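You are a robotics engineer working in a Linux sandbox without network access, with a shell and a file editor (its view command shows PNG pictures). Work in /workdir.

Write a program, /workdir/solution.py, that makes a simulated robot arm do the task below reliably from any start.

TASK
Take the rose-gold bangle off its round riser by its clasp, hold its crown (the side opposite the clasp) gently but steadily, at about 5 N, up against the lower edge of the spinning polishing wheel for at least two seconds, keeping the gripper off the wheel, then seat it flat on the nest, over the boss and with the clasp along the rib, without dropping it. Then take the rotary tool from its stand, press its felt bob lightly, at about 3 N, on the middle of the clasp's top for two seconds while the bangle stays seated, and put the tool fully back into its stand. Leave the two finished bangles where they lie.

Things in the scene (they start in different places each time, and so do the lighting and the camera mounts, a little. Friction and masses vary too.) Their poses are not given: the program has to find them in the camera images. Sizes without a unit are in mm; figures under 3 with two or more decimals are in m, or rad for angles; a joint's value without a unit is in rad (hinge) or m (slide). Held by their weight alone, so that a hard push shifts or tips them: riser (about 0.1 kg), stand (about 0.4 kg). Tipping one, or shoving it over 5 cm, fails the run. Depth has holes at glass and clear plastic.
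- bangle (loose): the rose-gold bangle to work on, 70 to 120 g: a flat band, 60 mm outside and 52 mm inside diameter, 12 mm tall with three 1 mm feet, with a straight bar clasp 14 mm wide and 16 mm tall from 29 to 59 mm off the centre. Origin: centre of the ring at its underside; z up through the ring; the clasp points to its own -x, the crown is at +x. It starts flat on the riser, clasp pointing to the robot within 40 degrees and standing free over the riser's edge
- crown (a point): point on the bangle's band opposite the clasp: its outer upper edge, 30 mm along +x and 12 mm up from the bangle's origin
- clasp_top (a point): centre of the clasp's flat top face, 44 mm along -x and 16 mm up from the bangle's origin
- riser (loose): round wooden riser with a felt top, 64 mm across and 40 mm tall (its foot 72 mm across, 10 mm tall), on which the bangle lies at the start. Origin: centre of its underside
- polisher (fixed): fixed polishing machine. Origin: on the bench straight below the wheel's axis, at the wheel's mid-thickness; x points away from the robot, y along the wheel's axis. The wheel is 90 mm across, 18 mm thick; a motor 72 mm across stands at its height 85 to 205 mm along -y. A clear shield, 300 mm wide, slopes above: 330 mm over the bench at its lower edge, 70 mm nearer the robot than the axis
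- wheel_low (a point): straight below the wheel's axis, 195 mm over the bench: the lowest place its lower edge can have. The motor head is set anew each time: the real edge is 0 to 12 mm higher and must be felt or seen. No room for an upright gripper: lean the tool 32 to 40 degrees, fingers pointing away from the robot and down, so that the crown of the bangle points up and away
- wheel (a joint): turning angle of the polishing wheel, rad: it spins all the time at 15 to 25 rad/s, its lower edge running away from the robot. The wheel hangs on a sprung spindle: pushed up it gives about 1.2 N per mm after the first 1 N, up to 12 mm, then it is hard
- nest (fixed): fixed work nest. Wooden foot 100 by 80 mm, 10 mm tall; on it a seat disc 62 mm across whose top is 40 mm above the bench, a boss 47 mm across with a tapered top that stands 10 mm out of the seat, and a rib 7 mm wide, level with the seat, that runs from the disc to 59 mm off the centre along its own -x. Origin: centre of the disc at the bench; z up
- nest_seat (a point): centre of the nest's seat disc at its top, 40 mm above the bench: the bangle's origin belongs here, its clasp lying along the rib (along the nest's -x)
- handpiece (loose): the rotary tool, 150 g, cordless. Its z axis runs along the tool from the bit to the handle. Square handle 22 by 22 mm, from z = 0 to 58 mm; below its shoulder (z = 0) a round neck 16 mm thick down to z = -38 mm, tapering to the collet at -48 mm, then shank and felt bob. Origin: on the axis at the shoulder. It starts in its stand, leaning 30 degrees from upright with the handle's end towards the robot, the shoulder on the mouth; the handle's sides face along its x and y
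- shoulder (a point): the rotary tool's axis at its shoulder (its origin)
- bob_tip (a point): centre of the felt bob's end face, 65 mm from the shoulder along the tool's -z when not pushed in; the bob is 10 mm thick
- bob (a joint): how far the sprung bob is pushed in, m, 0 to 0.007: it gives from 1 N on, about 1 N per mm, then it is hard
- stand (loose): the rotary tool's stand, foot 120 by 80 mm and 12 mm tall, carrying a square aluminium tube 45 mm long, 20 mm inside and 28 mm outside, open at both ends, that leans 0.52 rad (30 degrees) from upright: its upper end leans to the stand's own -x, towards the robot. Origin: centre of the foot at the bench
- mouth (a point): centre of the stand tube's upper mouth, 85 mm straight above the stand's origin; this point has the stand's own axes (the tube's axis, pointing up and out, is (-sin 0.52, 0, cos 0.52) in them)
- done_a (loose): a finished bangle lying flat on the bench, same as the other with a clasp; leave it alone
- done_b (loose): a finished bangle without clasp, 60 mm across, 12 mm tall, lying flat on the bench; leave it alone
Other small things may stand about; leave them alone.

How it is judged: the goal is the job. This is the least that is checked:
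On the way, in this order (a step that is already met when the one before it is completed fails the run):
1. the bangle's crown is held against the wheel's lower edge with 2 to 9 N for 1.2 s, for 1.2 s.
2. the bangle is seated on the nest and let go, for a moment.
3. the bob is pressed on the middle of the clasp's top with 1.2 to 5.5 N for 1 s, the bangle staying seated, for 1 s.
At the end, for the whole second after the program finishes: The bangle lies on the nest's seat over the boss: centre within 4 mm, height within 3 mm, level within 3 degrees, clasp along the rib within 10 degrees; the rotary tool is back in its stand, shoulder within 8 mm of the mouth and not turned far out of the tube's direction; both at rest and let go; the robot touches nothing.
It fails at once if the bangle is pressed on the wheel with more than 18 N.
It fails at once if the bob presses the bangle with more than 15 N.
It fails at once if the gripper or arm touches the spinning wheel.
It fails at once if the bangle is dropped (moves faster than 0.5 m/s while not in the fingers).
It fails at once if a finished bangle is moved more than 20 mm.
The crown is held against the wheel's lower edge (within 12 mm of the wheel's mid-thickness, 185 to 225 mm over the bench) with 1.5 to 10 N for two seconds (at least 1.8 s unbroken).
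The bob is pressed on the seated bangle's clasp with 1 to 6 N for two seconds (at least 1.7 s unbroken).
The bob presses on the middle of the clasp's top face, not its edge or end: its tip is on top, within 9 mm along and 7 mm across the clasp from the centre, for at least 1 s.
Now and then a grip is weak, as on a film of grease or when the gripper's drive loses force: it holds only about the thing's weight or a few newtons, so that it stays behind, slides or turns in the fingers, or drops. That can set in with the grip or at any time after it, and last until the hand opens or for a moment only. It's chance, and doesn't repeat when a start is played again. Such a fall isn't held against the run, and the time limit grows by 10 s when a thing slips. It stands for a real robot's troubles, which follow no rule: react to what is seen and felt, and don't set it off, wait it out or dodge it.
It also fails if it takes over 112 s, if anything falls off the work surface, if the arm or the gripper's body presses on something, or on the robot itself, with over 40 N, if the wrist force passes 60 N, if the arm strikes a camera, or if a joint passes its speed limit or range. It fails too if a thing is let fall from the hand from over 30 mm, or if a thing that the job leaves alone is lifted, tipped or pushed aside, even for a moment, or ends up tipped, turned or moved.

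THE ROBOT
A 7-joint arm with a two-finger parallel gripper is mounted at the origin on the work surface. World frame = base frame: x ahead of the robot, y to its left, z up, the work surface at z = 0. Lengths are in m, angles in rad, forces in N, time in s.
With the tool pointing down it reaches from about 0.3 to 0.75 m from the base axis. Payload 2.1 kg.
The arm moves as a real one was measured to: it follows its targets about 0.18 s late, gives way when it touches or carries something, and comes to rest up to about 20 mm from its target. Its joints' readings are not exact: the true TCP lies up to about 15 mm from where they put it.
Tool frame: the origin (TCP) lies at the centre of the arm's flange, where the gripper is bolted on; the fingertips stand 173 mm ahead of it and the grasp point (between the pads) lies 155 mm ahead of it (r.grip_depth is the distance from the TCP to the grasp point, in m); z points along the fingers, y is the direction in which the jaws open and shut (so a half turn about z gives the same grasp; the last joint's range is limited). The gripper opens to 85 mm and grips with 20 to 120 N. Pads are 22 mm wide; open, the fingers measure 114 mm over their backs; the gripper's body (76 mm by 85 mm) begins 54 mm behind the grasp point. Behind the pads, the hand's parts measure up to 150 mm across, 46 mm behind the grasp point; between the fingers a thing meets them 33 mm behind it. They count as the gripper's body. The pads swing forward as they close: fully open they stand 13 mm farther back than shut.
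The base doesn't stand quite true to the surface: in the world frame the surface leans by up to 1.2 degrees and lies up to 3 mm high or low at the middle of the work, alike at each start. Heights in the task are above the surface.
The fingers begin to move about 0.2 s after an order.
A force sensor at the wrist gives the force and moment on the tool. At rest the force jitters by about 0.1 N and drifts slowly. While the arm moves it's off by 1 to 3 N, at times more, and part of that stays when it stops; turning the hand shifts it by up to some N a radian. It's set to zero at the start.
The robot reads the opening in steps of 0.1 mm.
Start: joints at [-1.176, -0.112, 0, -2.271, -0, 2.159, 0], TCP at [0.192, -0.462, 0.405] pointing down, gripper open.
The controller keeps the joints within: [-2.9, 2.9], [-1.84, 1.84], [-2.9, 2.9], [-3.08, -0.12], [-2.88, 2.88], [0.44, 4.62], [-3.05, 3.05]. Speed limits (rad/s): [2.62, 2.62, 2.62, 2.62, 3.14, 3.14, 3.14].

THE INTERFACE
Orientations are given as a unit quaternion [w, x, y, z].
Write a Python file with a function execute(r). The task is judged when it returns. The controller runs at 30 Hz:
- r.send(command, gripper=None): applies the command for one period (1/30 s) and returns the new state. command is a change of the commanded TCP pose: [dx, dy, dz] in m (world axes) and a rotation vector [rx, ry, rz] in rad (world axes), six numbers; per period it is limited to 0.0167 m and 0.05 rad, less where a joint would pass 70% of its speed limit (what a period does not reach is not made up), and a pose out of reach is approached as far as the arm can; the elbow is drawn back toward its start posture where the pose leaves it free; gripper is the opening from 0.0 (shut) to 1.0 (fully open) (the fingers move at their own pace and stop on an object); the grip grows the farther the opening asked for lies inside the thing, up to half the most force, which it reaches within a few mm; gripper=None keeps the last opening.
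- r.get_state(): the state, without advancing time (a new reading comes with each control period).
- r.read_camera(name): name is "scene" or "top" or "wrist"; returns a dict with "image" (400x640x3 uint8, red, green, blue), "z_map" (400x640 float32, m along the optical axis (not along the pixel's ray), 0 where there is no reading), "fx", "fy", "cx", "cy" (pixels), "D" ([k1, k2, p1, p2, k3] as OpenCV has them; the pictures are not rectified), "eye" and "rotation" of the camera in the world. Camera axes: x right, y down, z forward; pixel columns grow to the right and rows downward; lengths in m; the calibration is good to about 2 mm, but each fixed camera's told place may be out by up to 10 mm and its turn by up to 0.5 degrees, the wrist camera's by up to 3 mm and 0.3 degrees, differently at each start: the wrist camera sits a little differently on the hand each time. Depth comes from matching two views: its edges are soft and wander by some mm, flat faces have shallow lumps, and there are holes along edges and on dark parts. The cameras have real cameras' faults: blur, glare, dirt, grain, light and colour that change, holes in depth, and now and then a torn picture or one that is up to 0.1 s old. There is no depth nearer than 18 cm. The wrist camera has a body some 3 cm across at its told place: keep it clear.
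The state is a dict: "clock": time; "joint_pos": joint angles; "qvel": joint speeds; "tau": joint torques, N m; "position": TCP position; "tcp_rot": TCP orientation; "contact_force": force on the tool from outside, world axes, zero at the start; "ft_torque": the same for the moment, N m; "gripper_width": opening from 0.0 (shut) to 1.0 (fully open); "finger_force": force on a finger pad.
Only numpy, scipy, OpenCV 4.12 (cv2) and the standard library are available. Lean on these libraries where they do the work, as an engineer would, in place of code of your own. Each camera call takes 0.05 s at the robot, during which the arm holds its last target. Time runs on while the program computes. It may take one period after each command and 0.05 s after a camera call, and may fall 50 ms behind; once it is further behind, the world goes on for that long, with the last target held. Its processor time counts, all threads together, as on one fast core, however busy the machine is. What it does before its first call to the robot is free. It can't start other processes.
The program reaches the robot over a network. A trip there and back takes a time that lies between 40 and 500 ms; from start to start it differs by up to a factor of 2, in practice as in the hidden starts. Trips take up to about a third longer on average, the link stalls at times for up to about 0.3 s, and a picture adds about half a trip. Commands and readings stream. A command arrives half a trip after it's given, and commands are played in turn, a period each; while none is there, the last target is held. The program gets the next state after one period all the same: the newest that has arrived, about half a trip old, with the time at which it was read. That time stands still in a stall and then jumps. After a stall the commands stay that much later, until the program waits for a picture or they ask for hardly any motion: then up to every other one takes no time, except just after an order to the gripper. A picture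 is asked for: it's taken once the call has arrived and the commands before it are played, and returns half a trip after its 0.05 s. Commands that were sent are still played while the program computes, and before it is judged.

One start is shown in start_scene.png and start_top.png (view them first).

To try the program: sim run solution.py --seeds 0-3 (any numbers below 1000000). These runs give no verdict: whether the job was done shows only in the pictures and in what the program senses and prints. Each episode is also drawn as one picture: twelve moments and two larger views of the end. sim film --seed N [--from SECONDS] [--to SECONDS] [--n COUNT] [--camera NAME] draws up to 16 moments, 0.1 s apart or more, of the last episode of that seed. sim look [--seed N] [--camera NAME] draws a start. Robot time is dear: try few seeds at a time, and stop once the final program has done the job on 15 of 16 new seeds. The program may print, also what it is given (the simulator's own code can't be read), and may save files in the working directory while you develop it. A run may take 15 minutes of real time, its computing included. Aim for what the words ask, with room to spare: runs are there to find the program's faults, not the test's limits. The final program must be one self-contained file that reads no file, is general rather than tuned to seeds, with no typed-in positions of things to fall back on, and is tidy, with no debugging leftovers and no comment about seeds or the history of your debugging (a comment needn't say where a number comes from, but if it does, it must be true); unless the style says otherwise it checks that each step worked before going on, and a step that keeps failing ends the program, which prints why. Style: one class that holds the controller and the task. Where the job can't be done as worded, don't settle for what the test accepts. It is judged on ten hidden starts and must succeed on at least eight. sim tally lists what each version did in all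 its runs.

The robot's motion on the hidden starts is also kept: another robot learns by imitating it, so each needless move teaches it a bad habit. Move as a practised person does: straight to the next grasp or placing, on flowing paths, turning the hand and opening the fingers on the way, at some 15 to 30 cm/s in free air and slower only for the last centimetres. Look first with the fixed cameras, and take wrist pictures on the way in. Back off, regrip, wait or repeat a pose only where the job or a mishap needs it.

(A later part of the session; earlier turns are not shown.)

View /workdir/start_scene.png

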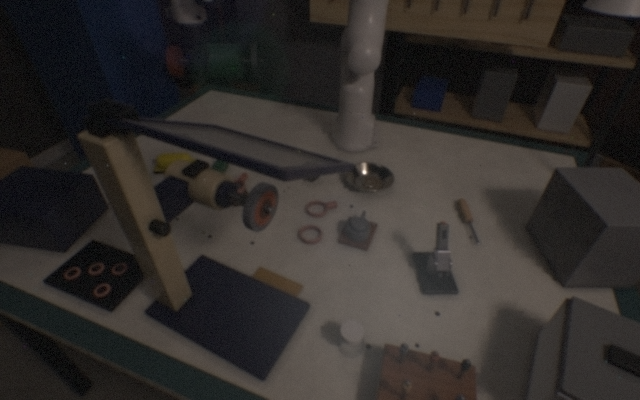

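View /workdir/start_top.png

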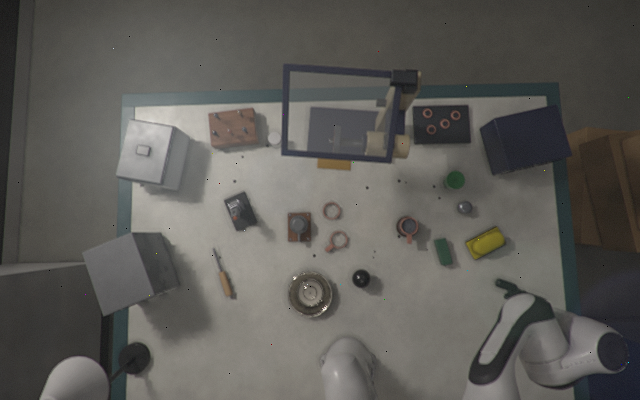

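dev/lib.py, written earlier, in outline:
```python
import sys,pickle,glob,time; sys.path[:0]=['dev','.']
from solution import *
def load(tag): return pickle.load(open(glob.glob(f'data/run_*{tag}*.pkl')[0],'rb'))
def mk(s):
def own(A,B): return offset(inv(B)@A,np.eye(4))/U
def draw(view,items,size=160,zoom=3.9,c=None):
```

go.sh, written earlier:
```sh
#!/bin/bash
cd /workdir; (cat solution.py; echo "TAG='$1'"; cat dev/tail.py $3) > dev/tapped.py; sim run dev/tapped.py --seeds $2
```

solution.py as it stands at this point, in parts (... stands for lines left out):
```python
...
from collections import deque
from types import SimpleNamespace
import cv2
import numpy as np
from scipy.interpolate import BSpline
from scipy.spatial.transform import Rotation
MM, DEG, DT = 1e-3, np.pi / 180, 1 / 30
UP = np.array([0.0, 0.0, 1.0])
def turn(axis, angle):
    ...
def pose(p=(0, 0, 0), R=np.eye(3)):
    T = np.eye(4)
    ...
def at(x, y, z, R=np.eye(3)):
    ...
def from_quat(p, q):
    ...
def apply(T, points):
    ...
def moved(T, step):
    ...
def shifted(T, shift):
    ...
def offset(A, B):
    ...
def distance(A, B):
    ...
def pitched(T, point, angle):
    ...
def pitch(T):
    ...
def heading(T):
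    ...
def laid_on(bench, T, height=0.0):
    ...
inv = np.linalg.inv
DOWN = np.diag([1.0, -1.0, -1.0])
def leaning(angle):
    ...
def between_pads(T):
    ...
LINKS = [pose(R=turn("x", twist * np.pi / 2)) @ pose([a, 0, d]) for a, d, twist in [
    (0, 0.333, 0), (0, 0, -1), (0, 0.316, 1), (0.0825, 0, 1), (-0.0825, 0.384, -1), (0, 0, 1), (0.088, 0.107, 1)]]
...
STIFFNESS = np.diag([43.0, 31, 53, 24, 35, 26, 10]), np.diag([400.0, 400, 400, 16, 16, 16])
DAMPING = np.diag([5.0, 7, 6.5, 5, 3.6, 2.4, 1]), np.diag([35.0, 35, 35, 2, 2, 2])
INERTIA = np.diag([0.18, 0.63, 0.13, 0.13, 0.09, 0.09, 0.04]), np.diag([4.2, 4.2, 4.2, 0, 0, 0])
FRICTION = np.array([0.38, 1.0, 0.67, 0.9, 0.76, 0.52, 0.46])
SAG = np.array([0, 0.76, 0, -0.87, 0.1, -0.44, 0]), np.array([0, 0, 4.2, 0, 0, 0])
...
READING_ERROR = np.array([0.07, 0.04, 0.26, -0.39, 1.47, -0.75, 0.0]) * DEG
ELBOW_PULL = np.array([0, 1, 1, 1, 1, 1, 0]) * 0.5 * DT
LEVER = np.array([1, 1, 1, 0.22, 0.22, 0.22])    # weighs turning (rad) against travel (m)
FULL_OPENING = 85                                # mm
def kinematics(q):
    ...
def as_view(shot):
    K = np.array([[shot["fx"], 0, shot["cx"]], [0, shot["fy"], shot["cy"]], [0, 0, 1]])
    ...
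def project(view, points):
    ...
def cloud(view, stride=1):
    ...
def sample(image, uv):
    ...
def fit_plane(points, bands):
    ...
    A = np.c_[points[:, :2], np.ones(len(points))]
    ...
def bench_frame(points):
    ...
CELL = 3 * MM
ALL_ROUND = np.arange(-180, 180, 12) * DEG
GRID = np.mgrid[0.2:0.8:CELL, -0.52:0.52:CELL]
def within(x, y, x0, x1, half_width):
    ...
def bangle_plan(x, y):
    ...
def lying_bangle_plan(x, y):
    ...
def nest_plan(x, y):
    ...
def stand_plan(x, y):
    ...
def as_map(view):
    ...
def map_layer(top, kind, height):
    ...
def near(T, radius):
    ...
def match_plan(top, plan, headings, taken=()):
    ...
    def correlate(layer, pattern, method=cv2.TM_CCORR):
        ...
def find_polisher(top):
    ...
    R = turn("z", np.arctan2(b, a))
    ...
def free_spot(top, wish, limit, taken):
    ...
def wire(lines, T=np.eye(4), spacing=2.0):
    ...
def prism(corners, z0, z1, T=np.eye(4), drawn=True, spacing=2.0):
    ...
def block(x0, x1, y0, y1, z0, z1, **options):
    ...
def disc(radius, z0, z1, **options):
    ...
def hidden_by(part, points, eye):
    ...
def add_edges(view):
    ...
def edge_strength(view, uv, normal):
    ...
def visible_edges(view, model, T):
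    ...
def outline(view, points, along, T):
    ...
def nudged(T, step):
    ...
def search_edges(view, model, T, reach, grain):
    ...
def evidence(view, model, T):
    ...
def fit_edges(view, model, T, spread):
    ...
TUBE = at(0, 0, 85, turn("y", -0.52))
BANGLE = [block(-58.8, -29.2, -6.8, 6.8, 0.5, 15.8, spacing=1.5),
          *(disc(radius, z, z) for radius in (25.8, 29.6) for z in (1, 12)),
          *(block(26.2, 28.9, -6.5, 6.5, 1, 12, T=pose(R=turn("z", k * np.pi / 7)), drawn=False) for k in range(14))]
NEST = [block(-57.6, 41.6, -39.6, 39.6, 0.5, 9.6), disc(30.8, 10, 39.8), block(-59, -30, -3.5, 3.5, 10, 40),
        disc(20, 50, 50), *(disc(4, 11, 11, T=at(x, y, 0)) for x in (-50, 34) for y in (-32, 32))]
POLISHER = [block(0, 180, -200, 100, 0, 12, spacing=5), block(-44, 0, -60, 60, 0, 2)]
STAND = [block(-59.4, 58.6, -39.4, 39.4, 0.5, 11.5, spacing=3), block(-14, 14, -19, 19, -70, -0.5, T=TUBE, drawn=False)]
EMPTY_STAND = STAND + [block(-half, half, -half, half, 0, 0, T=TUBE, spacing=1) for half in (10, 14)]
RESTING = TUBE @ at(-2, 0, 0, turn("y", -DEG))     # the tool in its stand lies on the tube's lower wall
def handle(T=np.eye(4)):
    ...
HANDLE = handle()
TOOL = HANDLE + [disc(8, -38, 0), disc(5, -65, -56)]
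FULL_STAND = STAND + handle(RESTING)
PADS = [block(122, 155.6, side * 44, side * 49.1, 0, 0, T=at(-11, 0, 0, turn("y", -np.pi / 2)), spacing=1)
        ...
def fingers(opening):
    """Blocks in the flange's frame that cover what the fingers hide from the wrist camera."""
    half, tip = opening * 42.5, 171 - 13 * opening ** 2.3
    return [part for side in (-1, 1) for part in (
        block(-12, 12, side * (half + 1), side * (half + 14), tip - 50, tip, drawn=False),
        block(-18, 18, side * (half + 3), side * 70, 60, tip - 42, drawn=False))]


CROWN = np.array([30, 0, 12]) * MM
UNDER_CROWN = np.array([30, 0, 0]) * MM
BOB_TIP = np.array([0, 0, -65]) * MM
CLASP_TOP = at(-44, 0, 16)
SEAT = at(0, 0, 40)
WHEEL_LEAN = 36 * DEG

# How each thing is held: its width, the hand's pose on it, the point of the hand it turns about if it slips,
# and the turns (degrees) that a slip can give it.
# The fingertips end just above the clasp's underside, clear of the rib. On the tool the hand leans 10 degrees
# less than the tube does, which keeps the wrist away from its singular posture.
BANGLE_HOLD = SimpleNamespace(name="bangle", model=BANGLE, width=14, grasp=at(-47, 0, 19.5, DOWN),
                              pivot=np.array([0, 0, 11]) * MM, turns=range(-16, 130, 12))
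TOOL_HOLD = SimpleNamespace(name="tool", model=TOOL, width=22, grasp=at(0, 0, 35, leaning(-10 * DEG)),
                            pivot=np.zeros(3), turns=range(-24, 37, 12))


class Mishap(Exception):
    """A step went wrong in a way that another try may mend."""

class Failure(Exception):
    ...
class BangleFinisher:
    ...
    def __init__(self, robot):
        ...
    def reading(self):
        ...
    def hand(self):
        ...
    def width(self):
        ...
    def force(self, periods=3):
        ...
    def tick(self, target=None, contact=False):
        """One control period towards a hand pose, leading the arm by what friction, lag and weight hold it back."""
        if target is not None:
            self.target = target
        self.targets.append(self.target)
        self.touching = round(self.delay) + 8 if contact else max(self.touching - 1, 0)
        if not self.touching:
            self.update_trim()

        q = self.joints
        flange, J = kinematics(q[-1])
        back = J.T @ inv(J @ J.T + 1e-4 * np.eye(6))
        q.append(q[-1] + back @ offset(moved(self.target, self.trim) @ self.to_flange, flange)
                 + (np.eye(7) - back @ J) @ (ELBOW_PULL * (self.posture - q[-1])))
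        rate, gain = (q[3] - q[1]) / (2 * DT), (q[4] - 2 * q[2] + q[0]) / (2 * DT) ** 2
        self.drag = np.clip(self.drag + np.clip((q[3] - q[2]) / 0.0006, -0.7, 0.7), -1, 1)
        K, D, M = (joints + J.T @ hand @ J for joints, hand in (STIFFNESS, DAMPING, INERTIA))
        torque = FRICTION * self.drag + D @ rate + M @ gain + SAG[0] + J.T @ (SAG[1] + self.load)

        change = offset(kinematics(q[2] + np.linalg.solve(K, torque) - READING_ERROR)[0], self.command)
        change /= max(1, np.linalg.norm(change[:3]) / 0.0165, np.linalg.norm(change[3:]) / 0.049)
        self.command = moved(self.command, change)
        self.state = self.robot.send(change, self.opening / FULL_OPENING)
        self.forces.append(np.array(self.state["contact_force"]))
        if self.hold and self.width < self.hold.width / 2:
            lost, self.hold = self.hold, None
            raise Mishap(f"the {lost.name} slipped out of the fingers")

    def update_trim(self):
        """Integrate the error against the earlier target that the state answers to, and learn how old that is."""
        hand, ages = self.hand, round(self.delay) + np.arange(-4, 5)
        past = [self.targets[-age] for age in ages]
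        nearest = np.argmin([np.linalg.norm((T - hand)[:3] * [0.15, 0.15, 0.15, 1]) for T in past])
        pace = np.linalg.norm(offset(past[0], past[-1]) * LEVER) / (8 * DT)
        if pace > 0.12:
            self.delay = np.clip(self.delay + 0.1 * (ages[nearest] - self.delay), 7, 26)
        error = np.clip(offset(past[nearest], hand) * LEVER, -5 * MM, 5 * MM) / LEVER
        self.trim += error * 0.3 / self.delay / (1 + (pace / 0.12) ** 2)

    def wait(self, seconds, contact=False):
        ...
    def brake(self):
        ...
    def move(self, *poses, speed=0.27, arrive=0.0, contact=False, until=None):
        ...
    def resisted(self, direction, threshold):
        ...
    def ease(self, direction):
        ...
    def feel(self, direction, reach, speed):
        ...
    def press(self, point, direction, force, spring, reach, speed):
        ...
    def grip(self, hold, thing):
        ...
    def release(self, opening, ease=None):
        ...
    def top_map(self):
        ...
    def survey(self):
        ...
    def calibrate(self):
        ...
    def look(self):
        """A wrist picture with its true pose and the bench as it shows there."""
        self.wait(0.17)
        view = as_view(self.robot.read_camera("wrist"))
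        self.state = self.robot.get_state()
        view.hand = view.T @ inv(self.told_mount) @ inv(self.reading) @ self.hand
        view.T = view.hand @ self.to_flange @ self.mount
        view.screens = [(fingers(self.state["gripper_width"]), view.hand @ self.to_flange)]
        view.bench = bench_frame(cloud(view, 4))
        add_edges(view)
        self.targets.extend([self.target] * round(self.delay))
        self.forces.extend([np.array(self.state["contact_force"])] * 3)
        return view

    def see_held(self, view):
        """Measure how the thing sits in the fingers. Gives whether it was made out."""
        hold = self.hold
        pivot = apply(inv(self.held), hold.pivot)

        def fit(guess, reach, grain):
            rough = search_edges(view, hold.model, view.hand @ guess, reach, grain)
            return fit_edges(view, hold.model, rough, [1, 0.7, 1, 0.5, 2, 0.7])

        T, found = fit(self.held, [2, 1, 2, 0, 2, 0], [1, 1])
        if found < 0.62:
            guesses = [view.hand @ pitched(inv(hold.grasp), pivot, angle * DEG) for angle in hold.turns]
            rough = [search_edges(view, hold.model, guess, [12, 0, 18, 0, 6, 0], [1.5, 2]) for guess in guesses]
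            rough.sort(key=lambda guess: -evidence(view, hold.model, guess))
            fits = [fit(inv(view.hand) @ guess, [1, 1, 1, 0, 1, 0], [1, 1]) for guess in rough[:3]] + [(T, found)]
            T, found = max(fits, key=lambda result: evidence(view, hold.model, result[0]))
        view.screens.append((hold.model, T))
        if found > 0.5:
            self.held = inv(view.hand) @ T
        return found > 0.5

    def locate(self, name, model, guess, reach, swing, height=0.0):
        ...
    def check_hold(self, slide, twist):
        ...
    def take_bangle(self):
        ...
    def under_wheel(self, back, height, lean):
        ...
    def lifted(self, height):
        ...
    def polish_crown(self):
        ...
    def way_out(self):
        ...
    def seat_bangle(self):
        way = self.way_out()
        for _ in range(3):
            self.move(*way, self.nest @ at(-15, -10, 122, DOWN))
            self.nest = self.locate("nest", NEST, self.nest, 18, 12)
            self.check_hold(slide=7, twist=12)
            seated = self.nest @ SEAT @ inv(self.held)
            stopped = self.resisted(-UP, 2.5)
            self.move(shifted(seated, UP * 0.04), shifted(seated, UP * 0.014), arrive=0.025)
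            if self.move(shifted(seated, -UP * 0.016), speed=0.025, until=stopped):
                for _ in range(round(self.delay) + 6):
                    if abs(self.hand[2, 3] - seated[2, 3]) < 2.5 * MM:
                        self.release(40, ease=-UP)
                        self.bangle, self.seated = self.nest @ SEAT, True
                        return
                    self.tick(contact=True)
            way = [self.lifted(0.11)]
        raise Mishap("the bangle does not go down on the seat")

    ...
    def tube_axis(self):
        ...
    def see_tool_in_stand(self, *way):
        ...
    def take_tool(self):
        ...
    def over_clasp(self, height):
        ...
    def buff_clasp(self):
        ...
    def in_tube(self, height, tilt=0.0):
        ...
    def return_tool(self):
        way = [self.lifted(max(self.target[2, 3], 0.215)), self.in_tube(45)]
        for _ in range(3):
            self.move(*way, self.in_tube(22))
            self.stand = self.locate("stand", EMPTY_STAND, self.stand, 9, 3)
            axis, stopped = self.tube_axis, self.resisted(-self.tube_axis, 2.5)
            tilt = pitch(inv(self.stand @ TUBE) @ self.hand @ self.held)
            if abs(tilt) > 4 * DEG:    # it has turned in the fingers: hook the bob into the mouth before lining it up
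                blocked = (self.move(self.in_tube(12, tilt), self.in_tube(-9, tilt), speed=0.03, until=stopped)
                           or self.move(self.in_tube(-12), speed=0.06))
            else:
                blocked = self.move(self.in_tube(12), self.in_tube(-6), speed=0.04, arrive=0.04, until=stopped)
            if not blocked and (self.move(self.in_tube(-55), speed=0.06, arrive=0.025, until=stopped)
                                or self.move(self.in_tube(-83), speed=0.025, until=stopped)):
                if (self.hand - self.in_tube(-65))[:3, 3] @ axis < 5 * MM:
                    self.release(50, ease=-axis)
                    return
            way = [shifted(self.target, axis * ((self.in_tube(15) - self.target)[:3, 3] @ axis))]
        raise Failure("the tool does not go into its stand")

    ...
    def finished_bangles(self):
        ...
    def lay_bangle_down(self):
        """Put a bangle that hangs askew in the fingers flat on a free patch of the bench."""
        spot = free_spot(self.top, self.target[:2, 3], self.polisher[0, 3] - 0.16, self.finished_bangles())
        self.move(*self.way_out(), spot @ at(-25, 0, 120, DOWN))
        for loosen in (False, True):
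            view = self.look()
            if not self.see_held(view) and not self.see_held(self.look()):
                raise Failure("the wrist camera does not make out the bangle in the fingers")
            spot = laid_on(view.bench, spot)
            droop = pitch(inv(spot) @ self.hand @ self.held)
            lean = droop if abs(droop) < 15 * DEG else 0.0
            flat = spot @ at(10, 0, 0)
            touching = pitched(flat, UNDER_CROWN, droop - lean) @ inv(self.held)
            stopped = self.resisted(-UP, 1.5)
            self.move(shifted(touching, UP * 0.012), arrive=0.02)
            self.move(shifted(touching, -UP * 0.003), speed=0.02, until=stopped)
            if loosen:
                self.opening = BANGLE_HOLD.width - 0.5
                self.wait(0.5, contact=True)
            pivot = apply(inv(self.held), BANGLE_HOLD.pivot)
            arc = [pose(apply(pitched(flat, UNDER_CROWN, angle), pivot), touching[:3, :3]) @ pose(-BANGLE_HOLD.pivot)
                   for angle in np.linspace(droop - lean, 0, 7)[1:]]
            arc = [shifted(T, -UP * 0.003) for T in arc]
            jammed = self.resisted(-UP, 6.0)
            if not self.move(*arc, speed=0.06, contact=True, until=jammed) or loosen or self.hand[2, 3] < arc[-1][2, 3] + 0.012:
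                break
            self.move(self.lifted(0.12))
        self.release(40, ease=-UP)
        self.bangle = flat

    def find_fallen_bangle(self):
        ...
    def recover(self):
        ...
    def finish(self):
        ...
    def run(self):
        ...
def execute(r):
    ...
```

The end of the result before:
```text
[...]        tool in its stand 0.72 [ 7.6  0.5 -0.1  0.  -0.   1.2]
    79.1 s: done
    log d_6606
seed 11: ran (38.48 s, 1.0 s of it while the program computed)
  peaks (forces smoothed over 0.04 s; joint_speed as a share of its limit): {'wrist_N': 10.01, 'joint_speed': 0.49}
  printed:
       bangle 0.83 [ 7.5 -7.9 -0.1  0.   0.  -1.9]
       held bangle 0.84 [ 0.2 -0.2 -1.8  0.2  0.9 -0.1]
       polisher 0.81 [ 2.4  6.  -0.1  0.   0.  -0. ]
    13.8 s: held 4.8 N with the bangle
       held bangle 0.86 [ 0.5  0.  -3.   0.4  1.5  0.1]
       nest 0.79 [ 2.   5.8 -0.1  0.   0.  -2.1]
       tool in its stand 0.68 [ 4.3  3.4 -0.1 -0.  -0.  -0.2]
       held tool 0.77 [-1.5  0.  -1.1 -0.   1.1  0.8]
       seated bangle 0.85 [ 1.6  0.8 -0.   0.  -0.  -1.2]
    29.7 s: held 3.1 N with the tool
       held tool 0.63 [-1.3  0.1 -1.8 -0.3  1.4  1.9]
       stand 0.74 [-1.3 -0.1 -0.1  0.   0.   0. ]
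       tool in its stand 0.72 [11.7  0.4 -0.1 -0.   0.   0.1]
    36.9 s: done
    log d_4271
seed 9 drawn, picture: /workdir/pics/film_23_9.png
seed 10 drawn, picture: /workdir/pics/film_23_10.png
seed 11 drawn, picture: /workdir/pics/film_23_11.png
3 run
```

```bash
cd /workdir; python3 dev/show.py d_4271
```

View /workdir/data/a.png

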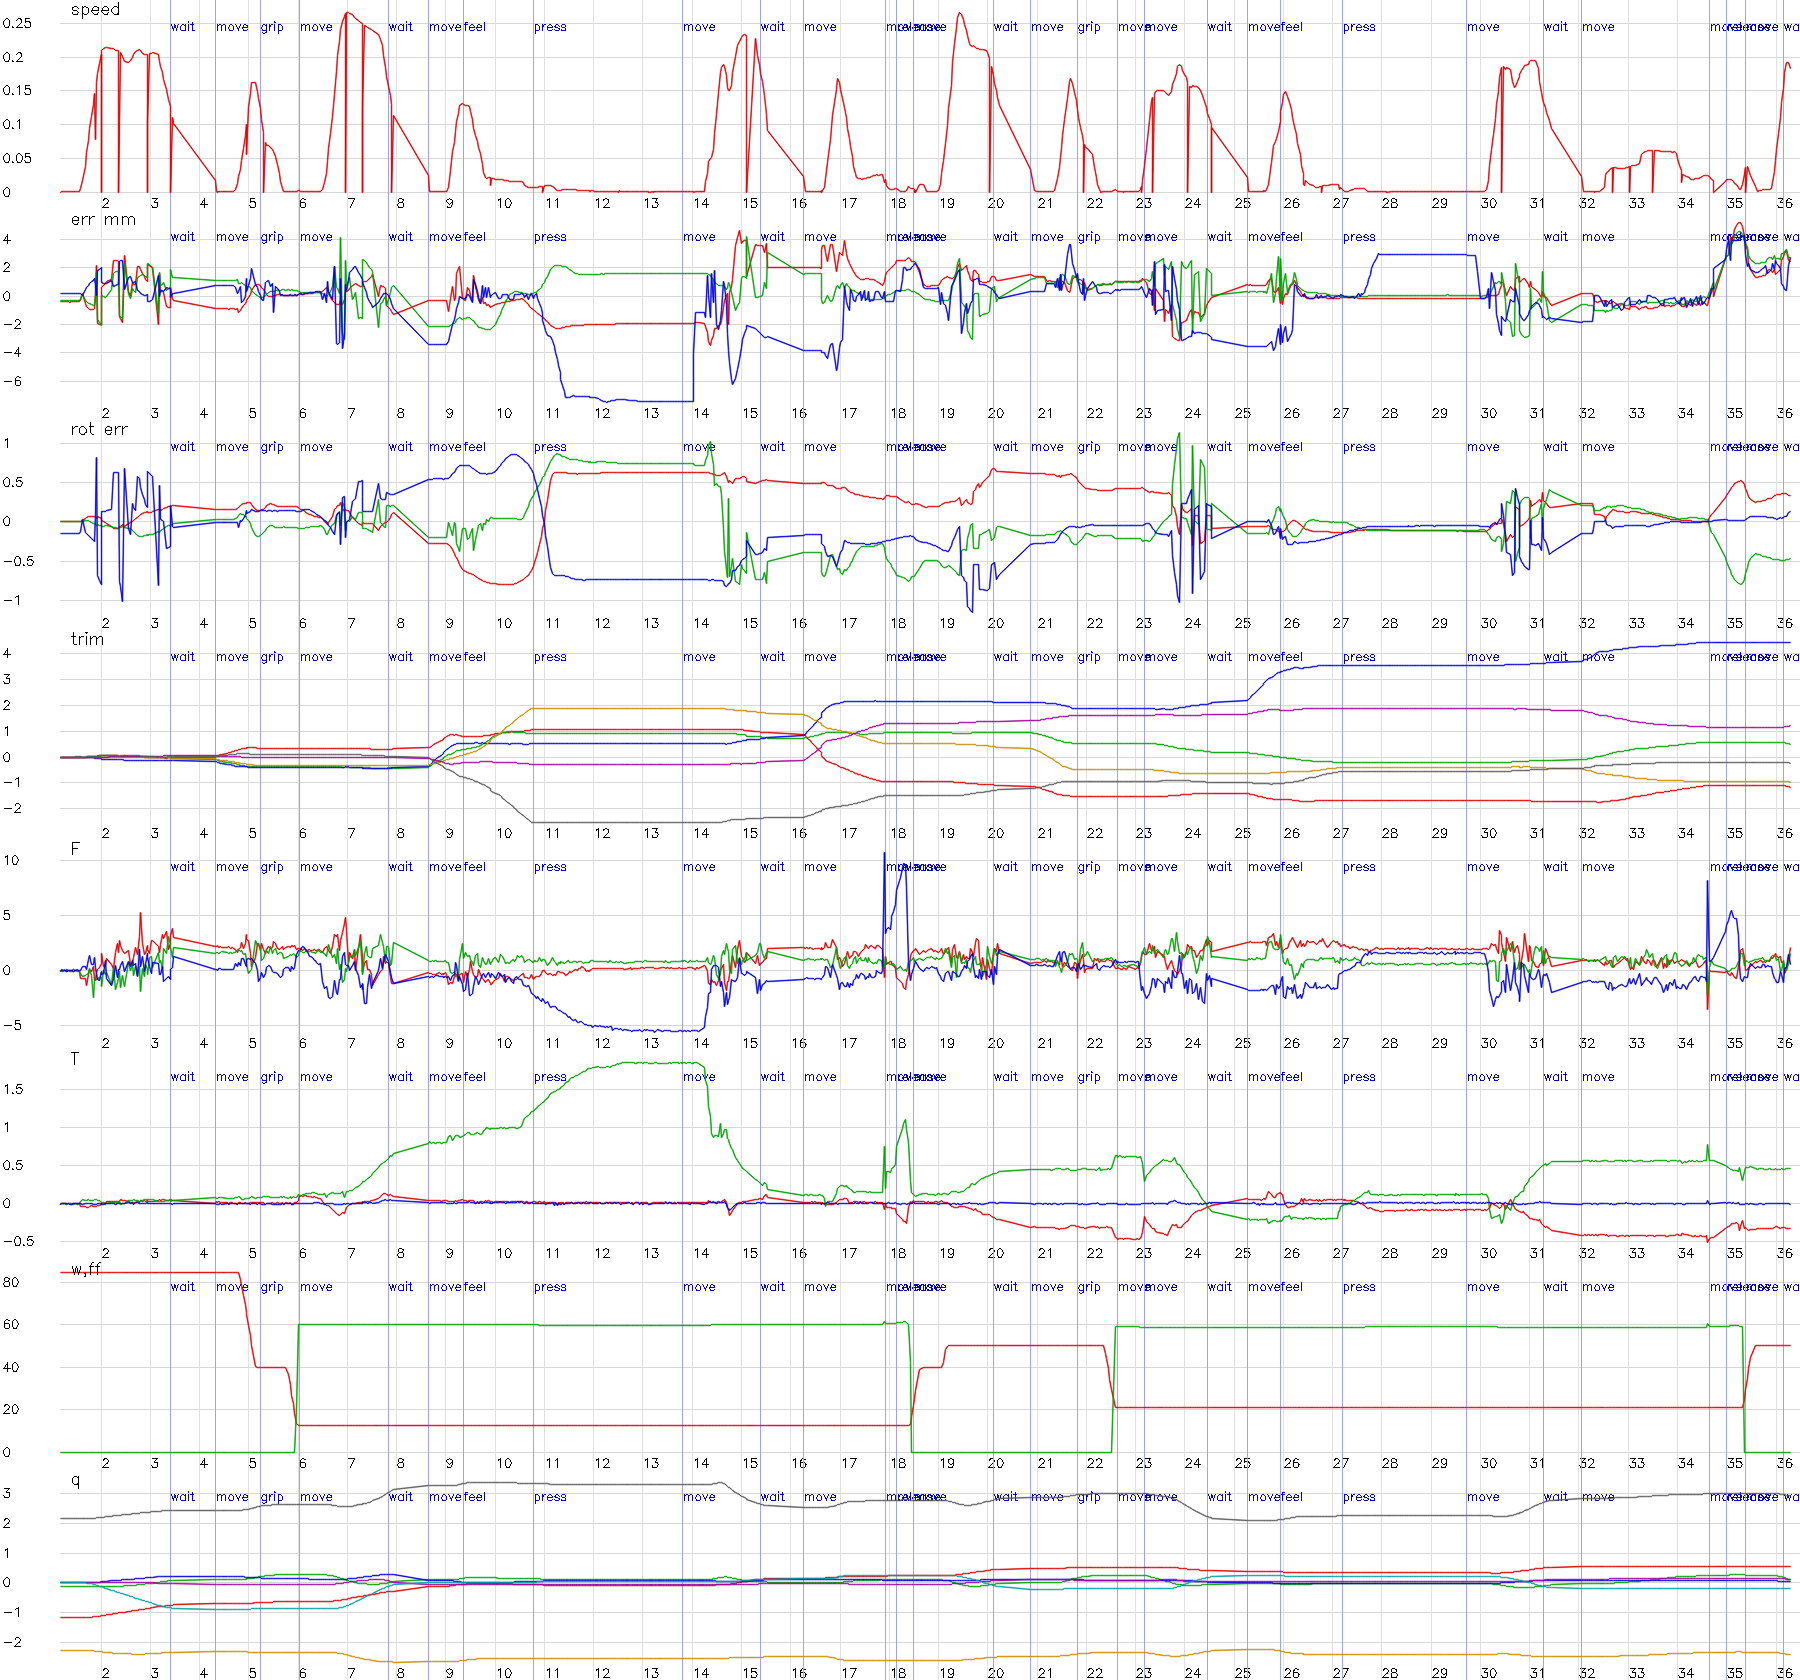

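```bash
cd /workdir; python3 - <<'E'
s=open('solution.py').read()
def rep(a,b):
    global s
    assert s.count(a)==1,(s.count(a),a)
    s=s.replace(a,b)
rep('''        torque = FRICTION * self.drag + D @ rate + M @ gain + SAG[0] + J.T @ (SAG[1] + self.load)
''','''        weight = UP * (self.hold.weight if self.hold else 0.0)
        carried = np.r_[weight, np.cross(self.target[:3, 3] - flange[:3, 3], weight)]
        torque = FRICTION * self.drag + D @ rate + M @ gain + SAG[0] + J.T @ (SAG[1] + carried + self.load)
''')
rep('''(1 + (pace / 0.12) ** 2)
''','''(1 + (pace / 0.12) ** 2)
        self.trim *= 1 - pace * DT / 0.2    # what was learnt in one place does not hold far from it
''')
rep("width=14, grasp","width=14, weight=0.95, grasp");rep("width=22, grasp","width=22, weight=1.5, grasp")
rep("its width, the hand's","its width and weight, the hand's")
rep("self.wait(0.17)","self.wait(0.13)")
rep('''        if found > 0.5:
            self.held = inv(view.hand) @ T
        return found > 0.5''','''        if found < 0.5:
            return False
        # One picture tells little of a small shift along the line of sight, so that part is not taken over.
        seen = apply(T, pivot)
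        sight = (seen - view.T[:3, 3]) / np.linalg.norm(seen - view.T[:3, 3])
        deeper = (seen - apply(view.hand, hold.pivot)) @ sight
        self.held = inv(view.hand) @ shifted(T, -sight * deeper * (abs(deeper) < 6 * MM))
        if hold is BANGLE_HOLD:
            self.held = between_pads(self.held)
        return True''')
rep('''            self.move(shifted(seated, UP * 0.04), shifted(seated, UP * 0.014), arrive=0.025)
            if self.move(shifted(seated, -UP * 0.016), speed=0.025, until=stopped):''','''            self.move(shifted(seated, UP * 0.04), shifted(seated, UP * 0.013), arrive=0.02)
            if self.move(shifted(seated, -UP * 0.018), speed=0.02, until=stopped):''')
rep("if abs(self.hand[2, 3] - seated[2, 3]) < 2.5 * MM:","if self.hand[2, 3] - seated[2, 3] < 3 * MM:")
a=s.index("            if not blocked and (self.move");b=s.index("            way = [shifted(self.target, axis")
s=s[:a]+'''            if not blocked:    # the stand would slide under a push, so the shoulder is only set down on the mouth
                self.move(self.in_tube(-58), speed=0.06, arrive=0.03, until=stopped) or self.move(
                    self.in_tube(-64), speed=0.03, until=stopped)
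                for _ in range(round(self.delay) + 6):
                    if (self.hand - self.in_tube(-65))[:3, 3] @ axis < 7 * MM:
                        self.release(50, ease=-axis if stopped() else None)
                        return
                    self.tick()
'''+s[b:]
rep("BANGLE_HOLD.width - 0.5","BANGLE_HOLD.width - 0.27")
open('solution.py','w').write(s)
E
cat > dev/slip.py <<'E'
# emulated weak grips: (phase, ticks after it starts, duration ticks or None = until the hand opens, mm inside)
def meddle(s,g):
    w=Tap.where(s) if False else [f.name for f in traceback.extract_stack()]
    if not hasattr(s,'n'): s.n=-1; s.over=False
    phase,sub,after,dur,inside=CASE
    if s.n<0 and phase in w and sub in w and s.job.hold: s.n=0; s.wid=s.job.hold.width
    if s.n>=0 and not s.over:
        s.n+=1
        if g*85>s.wid+3 or (dur and s.n>after+dur): s.over=True
        elif s.n>after: return max(g,(s.wid-inside)/85)
    return g
Tap.meddle=meddle
_send=Tap.send
def send(s,c,g=None):
    st=_send(s,c,g)
    if getattr(s,'n',-1)>=0 and not s.over and st['finger_force']>.2: st=dict(st,finger_force=60.)
    return st
Tap.send=send
E
cat > dev/emu.sh <<'E'
#!/bin/bash
cd /workdir; (echo "CASE=$3"; cat dev/slip.py) > dev/case.py; dev/go.sh $1 $2-$2 dev/case.py
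E
chmod +x dev/emu.sh
dev/emu.sh e1 12 "('polish_crown','press',40,None,.11)"; dev/emu.sh e2 13 "('polish_crown','move',20,18,.09)";  dev/emu.sh e3 14 "('take_tool','move',0,None,.13)"
```

```text
seed 12: ran (15.06 s, 0.91 s of it while the program computed)
  peaks (forces smoothed over 0.04 s; joint_speed as a share of its limit): {'wrist_N': 3.49, 'joint_speed': 0.49}
  printed:
       bangle 0.86 [ 2.5 -8.6 -0.   0.   0.  -2. ]
       held bangle 0.79 [-0.   0.  -0.9  0.   1.   0. ]
       polisher 0.75 [-0.4  3.1  0.  -0.  -0.   0.1]
    10.4 s: the bangle gave way in the fingers
       held bangle 0.43 [-0.   0.  -0.9  0.   1.   0. ]
       held bangle 0.32 [-0.   0.  -0.9  0.   1.   0. ]
    Traceback (most recent call last):
      File "/workdir/dev/tapped.py", line 1018, in execute
        try: t.job.run()
             ~~~~~~~~~^^
      File "/workdir/dev/tapped.py", line 980, in run
        self.recover()
        ~~~~~~~~~~~~^^
      File "/workdir/dev/tapped.py", line 951, in recover
        self.lay_bangle_down()
        ~~~~~~~~~~~~~~~~~~~~^^
      File "/workdir/dev/tapped.py", line 907, in lay_bangle_down
        raise Failure("the wrist camera does not make out the bangle in the fingers")
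    program.Failure: the wrist camera does not make out the bangle in the fingers
    log e1_7056
seed 12 drawn, picture: /workdir/pics/film_24_12.png
1 run
seed 13: ran (26.07 s, 2.42 s of it while the program computed)
  peaks (forces smoothed over 0.04 s; joint_speed as a share of its limit): {'wrist_N': 2.4, 'joint_speed': 0.34}
  printed:
       bangle 0.87 [-7.3 -5.3 -0.  -0.   0.  -2.5]
    6.8 s: the bangle slipped out of the fingers
       bangle 0.55 [ 4.   1.8  0.  -0.   0.   4.4]
       bangle 0.56 [ 4.1  1.8  0.  -0.   0.   4.5]
       bangle 0.56 [ 4.   1.9  0.  -0.  -0.   4.5]
    15.1 s: the wrist camera does not make out the bangle
       bangle 0.55 [3.6 2.  0.  0.  0.  4.6]
       bangle 0.59 [4.1 1.9 0.  0.  0.  4.3]
       bangle 0.55 [3.7 2.1 0.  0.  0.  4.6]
    18.1 s: the wrist camera does not make out the bangle
       bangle 0.59 [ 3.4  2.8  0.  -0.  -0.   5.4]
       bangle 0.55 [ 3.3  2.8  0.  -0.   0.   5.4]
       bangle 0.54 [ 3.4  2.7  0.  -0.   0.   5.4]
    21.1 s: the wrist camera does not make out the bangle
       bangle 0.59 [3.3 2.7 0.  0.  0.  5.3]
       bangle 0.58 [ 3.3  2.8  0.  -0.  -0.   5.4]
       bangle 0.58 [ 3.3  2.7  0.  -0.   0.   5.3]
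    24.3 s: the wrist camera does not make out the bangle
    Traceback (most recent call last):
      File "/workdir/dev/tapped.py", line 1018, in execute
        try: t.job.run()
             ~~~~~~~~~^^
      File "/workdir/dev/tapped.py", line 987, in run
        raise Failure(f"too many mishaps, the last: {mishap}")
    program.Failure: too many mishaps, the last: the wrist camera does not make out the bangle
    log e2_3730
seed 13 drawn, picture: /workdir/pics/film_25_13.png
1 run
seed 14: ran (45.21 s, 0.76 s of it while the program computed)
  peaks (forces smoothed over 0.04 s; joint_speed as a share of its limit): {'wrist_N': 6.16, 'joint_speed': 0.41}
  printed:
       bangle 0.91 [  0.4 -11.   -0.    0.   -0.   -3.2]
       held bangle 0.75 [-0.2  0.  -1.1  0.   0.9  0. ]
       polisher 0.74 [ 2.3  1.1 -0.   0.  -0.   0.3]
    12.4 s: held 4.9 N with the bangle
       held bangle 0.82 [ 0.1  0.  -0.2  0.  -0.2  0. ]
       nest 0.83 [ 0.8  4.  -0.  -0.  -0.  -1.6]
       tool in its stand 0.86 [ 3.7  1.3 -0.1 -0.  -0.   3.6]
       held tool 0.75 [-0.9 -0.1 -0.5 -0.3  2.1  0.6]
       seated bangle 0.80 [ 0.8  0.3  0.  -0.   0.   0. ]
    23.2 s: the grip on the tool is weak
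       held tool 0.72 [-0.9 -0.2 -0.6 -0.4  2.   0.6]
       stand 0.78 [-0.7  0.  -0.1 -0.  -0.   0.1]
       tool in its stand 0.87 [ 0.9  0.  -0.1 -0.  -0.  -0.2]
       held tool 0.74 [-0.1 -0.1  0.3 -0.2  1.1  0.5]
       seated bangle 0.78 [ 0.6  0.4  0.   0.   0.  -0.1]
    37.9 s: held 2.8 N with the tool
       held tool 0.75 [-0.2 -0.1  0.3 -0.4  1.2  0.4]
       stand 0.78 [-0.9 -0.2 -0.1 -0.  -0.   0.2]
       tool in its stand 0.85 [ 0.9  0.1 -0.1 -0.  -0.  -0.1]
    43.8 s: done
    log e3_0116
seed 14 drawn, picture: /workdir/pics/film_26_14.png
1 run
```

```bash
cd /workdir; cat > dev/shots.py <<'E'
from lib import *
ims=[]
for a in sys.argv[1:]:
    tag,idx=a.split(':');S=load(tag)['shots']
    for i in idx.split(','):
        im=S[int(i)]['shot']['image'][...,::-1].copy();im=(255*(im/np.percentile(im,99.5)).clip(0,1)**.7).astype(np.uint8);cv2.putText(im,tag+' '+i,(5,20),0,.6,(0,0,255),2);ims.append(im)
sheet(ims,2)
E
python3 dev/shots.py e1:4,5 e2:3,4
```

View /workdir/data/a.png

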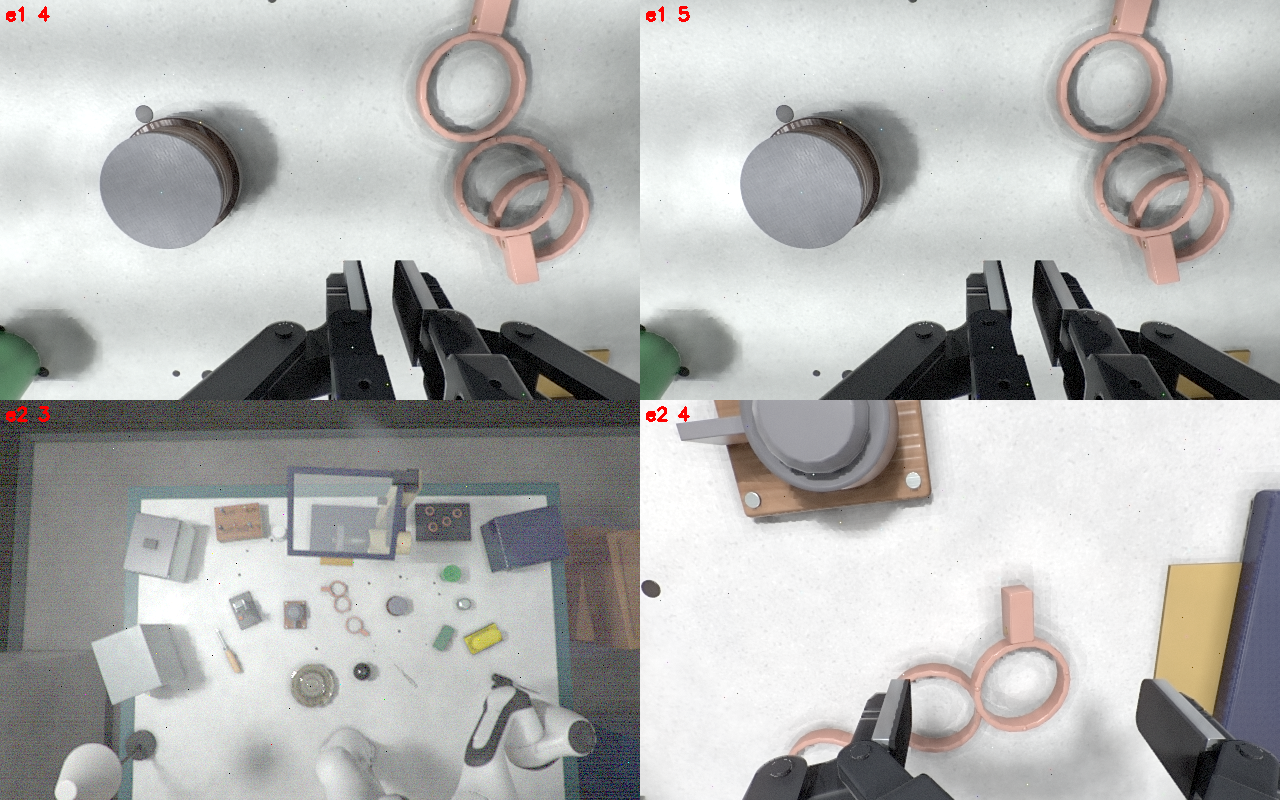

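```bash
cd /workdir; cat > dev/ev.py <<'E'
from lib import *
for f in sorted(glob.glob(f'data/run_{sys.argv[1]}*.pkl')):
    L=pickle.load(open(f,'rb'))['log'];o=[];prev=False
    for i,l in enumerate(L):
        w=i>25 and all(x['g']==0 for x in L[i-25:i+1]) and l['finger_force']<40 and l['gripper_width']<.3
        if w!=prev:o.append('%.1f %s F%.1f w%.1f'%(l['clock'],'/'.join(l['where'][:2]),L[min(i+3,len(L)-1)]['finger_force'],l['gripper_width']*85))
        prev=w
    if o:print(f,o)
E
dev/go.sh f 15-26 > data/f.txt; grep -vE "drawn|peaks|printed|^       " data/f.txt; grep -E "held (bangle|tool)" data/f.txt | awk '{print}' | sort -k3 | head -5; python3 dev/ev.py f
```

```text
seed 15: ran (57.11 s, 1.99 s of it while the program computed)
    6.3 s: the bangle slipped out of the fingers
    22.4 s: held 4.8 N with the bangle
    33.2 s: the grip on the tool is weak
    49.2 s: held 2.9 N with the tool
    55.3 s: done
    log f_9122
seed 16: ran (37.44 s, 0.97 s of it while the program computed)
    13.6 s: held 4.8 N with the bangle
    29.6 s: held 3.2 N with the tool
    35.9 s: done
    log f_7502
seed 17: ran (35.45 s, 0.92 s of it while the program computed)
    12.9 s: held 4.7 N with the bangle
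    27.8 s: held 2.9 N with the tool
    34.0 s: done
    log f_5298
seed 18: ran (36.88 s, 0.88 s of it while the program computed)
    14.0 s: held 4.8 N with the bangle
    29.2 s: held 2.9 N with the tool
    35.4 s: done
    log f_1303
seed 19: ran (38.88 s, 1.15 s of it while the program computed)
    12.4 s: held 4.8 N with the bangle
    21.5 s: the tool slipped out of the fingers
    31.2 s: held 3.0 N with the tool
    37.1 s: done
    log f_5115
seed 20: ran (36.24 s, 0.82 s of it while the program computed)
    13.1 s: held 4.9 N with the bangle
    28.3 s: held 3.0 N with the tool
    34.6 s: done
    log f_1975
seed 21: ran (36.48 s, 1.05 s of it while the program computed)
    13.6 s: held 5.0 N with the bangle
    29.0 s: held 2.8 N with the tool
    34.9 s: done
    log f_1287
seed 22: ran (45.38 s, 1.06 s of it while the program computed)
    6.4 s: the bangle slipped out of the fingers
    22.2 s: held 4.8 N with the bangle
    37.5 s: held 3.1 N with the tool
    43.9 s: done
    log f_1461
seed 23: ran (36.73 s, 1.26 s of it while the program computed)
    13.3 s: held 4.8 N with the bangle
    28.6 s: held 3.0 N with the tool
    34.9 s: done
    log f_1648
seed 24: ran (61.85 s, 1.48 s of it while the program computed)
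    10.6 s: the bangle gave way in the fingers
    22.3 s: the bangle gave way in the fingers
    37.5 s: held 4.9 N with the bangle
    53.9 s: held 2.9 N with the tool
    60.3 s: done
    log f_9710
seed 25: ran (37.41 s, 0.88 s of it while the program computed)
    13.9 s: held 4.9 N with the bangle
    29.4 s: held 3.1 N with the tool
    35.9 s: done
    log f_5895
seed 26: ran (39.38 s, 0.78 s of it while the program computed)
    13.3 s: held 4.8 N with the bangle
    31.6 s: held 3.0 N with the tool
    37.9 s: done
    log f_2365
12 run
       held bangle 0.64 [-0.9  0.  -2.3  0.   2.6  0. ]
       held tool 0.66 [-1.   0.  -0.3 -0.6  1.6  0.3]
       held tool 0.67 [-0.8  0.1  1.1 -0.3  1.6  0.4]
       held tool 0.67 [-0.9 -0.3  1.1 -0.4  1.3  0.6]
       held tool 0.67 [-2.2  0.  -1.5 -0.6  1.7 -0.7]
data/run_f_1461.pkl ['5.5 take_bangle/grip F60.5 w14.3', '5.5 take_bangle/grip F60.5 w12.3', '5.8 polish_crown/move F6.5 w13.6', '6.8 recover/find_fallen_bangle F0.0 w0.0']
data/run_f_5115.pkl ['20.9 take_tool/move F11.5 w21.6', '21.8 take_tool/see_tool_in_stand F0.0 w0.0']
data/run_f_9122.pkl ['5.8 polish_crown/move F1.7 w13.3', '6.6 recover/find_fallen_bangle F0.0 w0.0', '32.3 buff_clasp/move F27.7 w21.6', '34.8 recover/return_tool F63.9 w21.2']
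```

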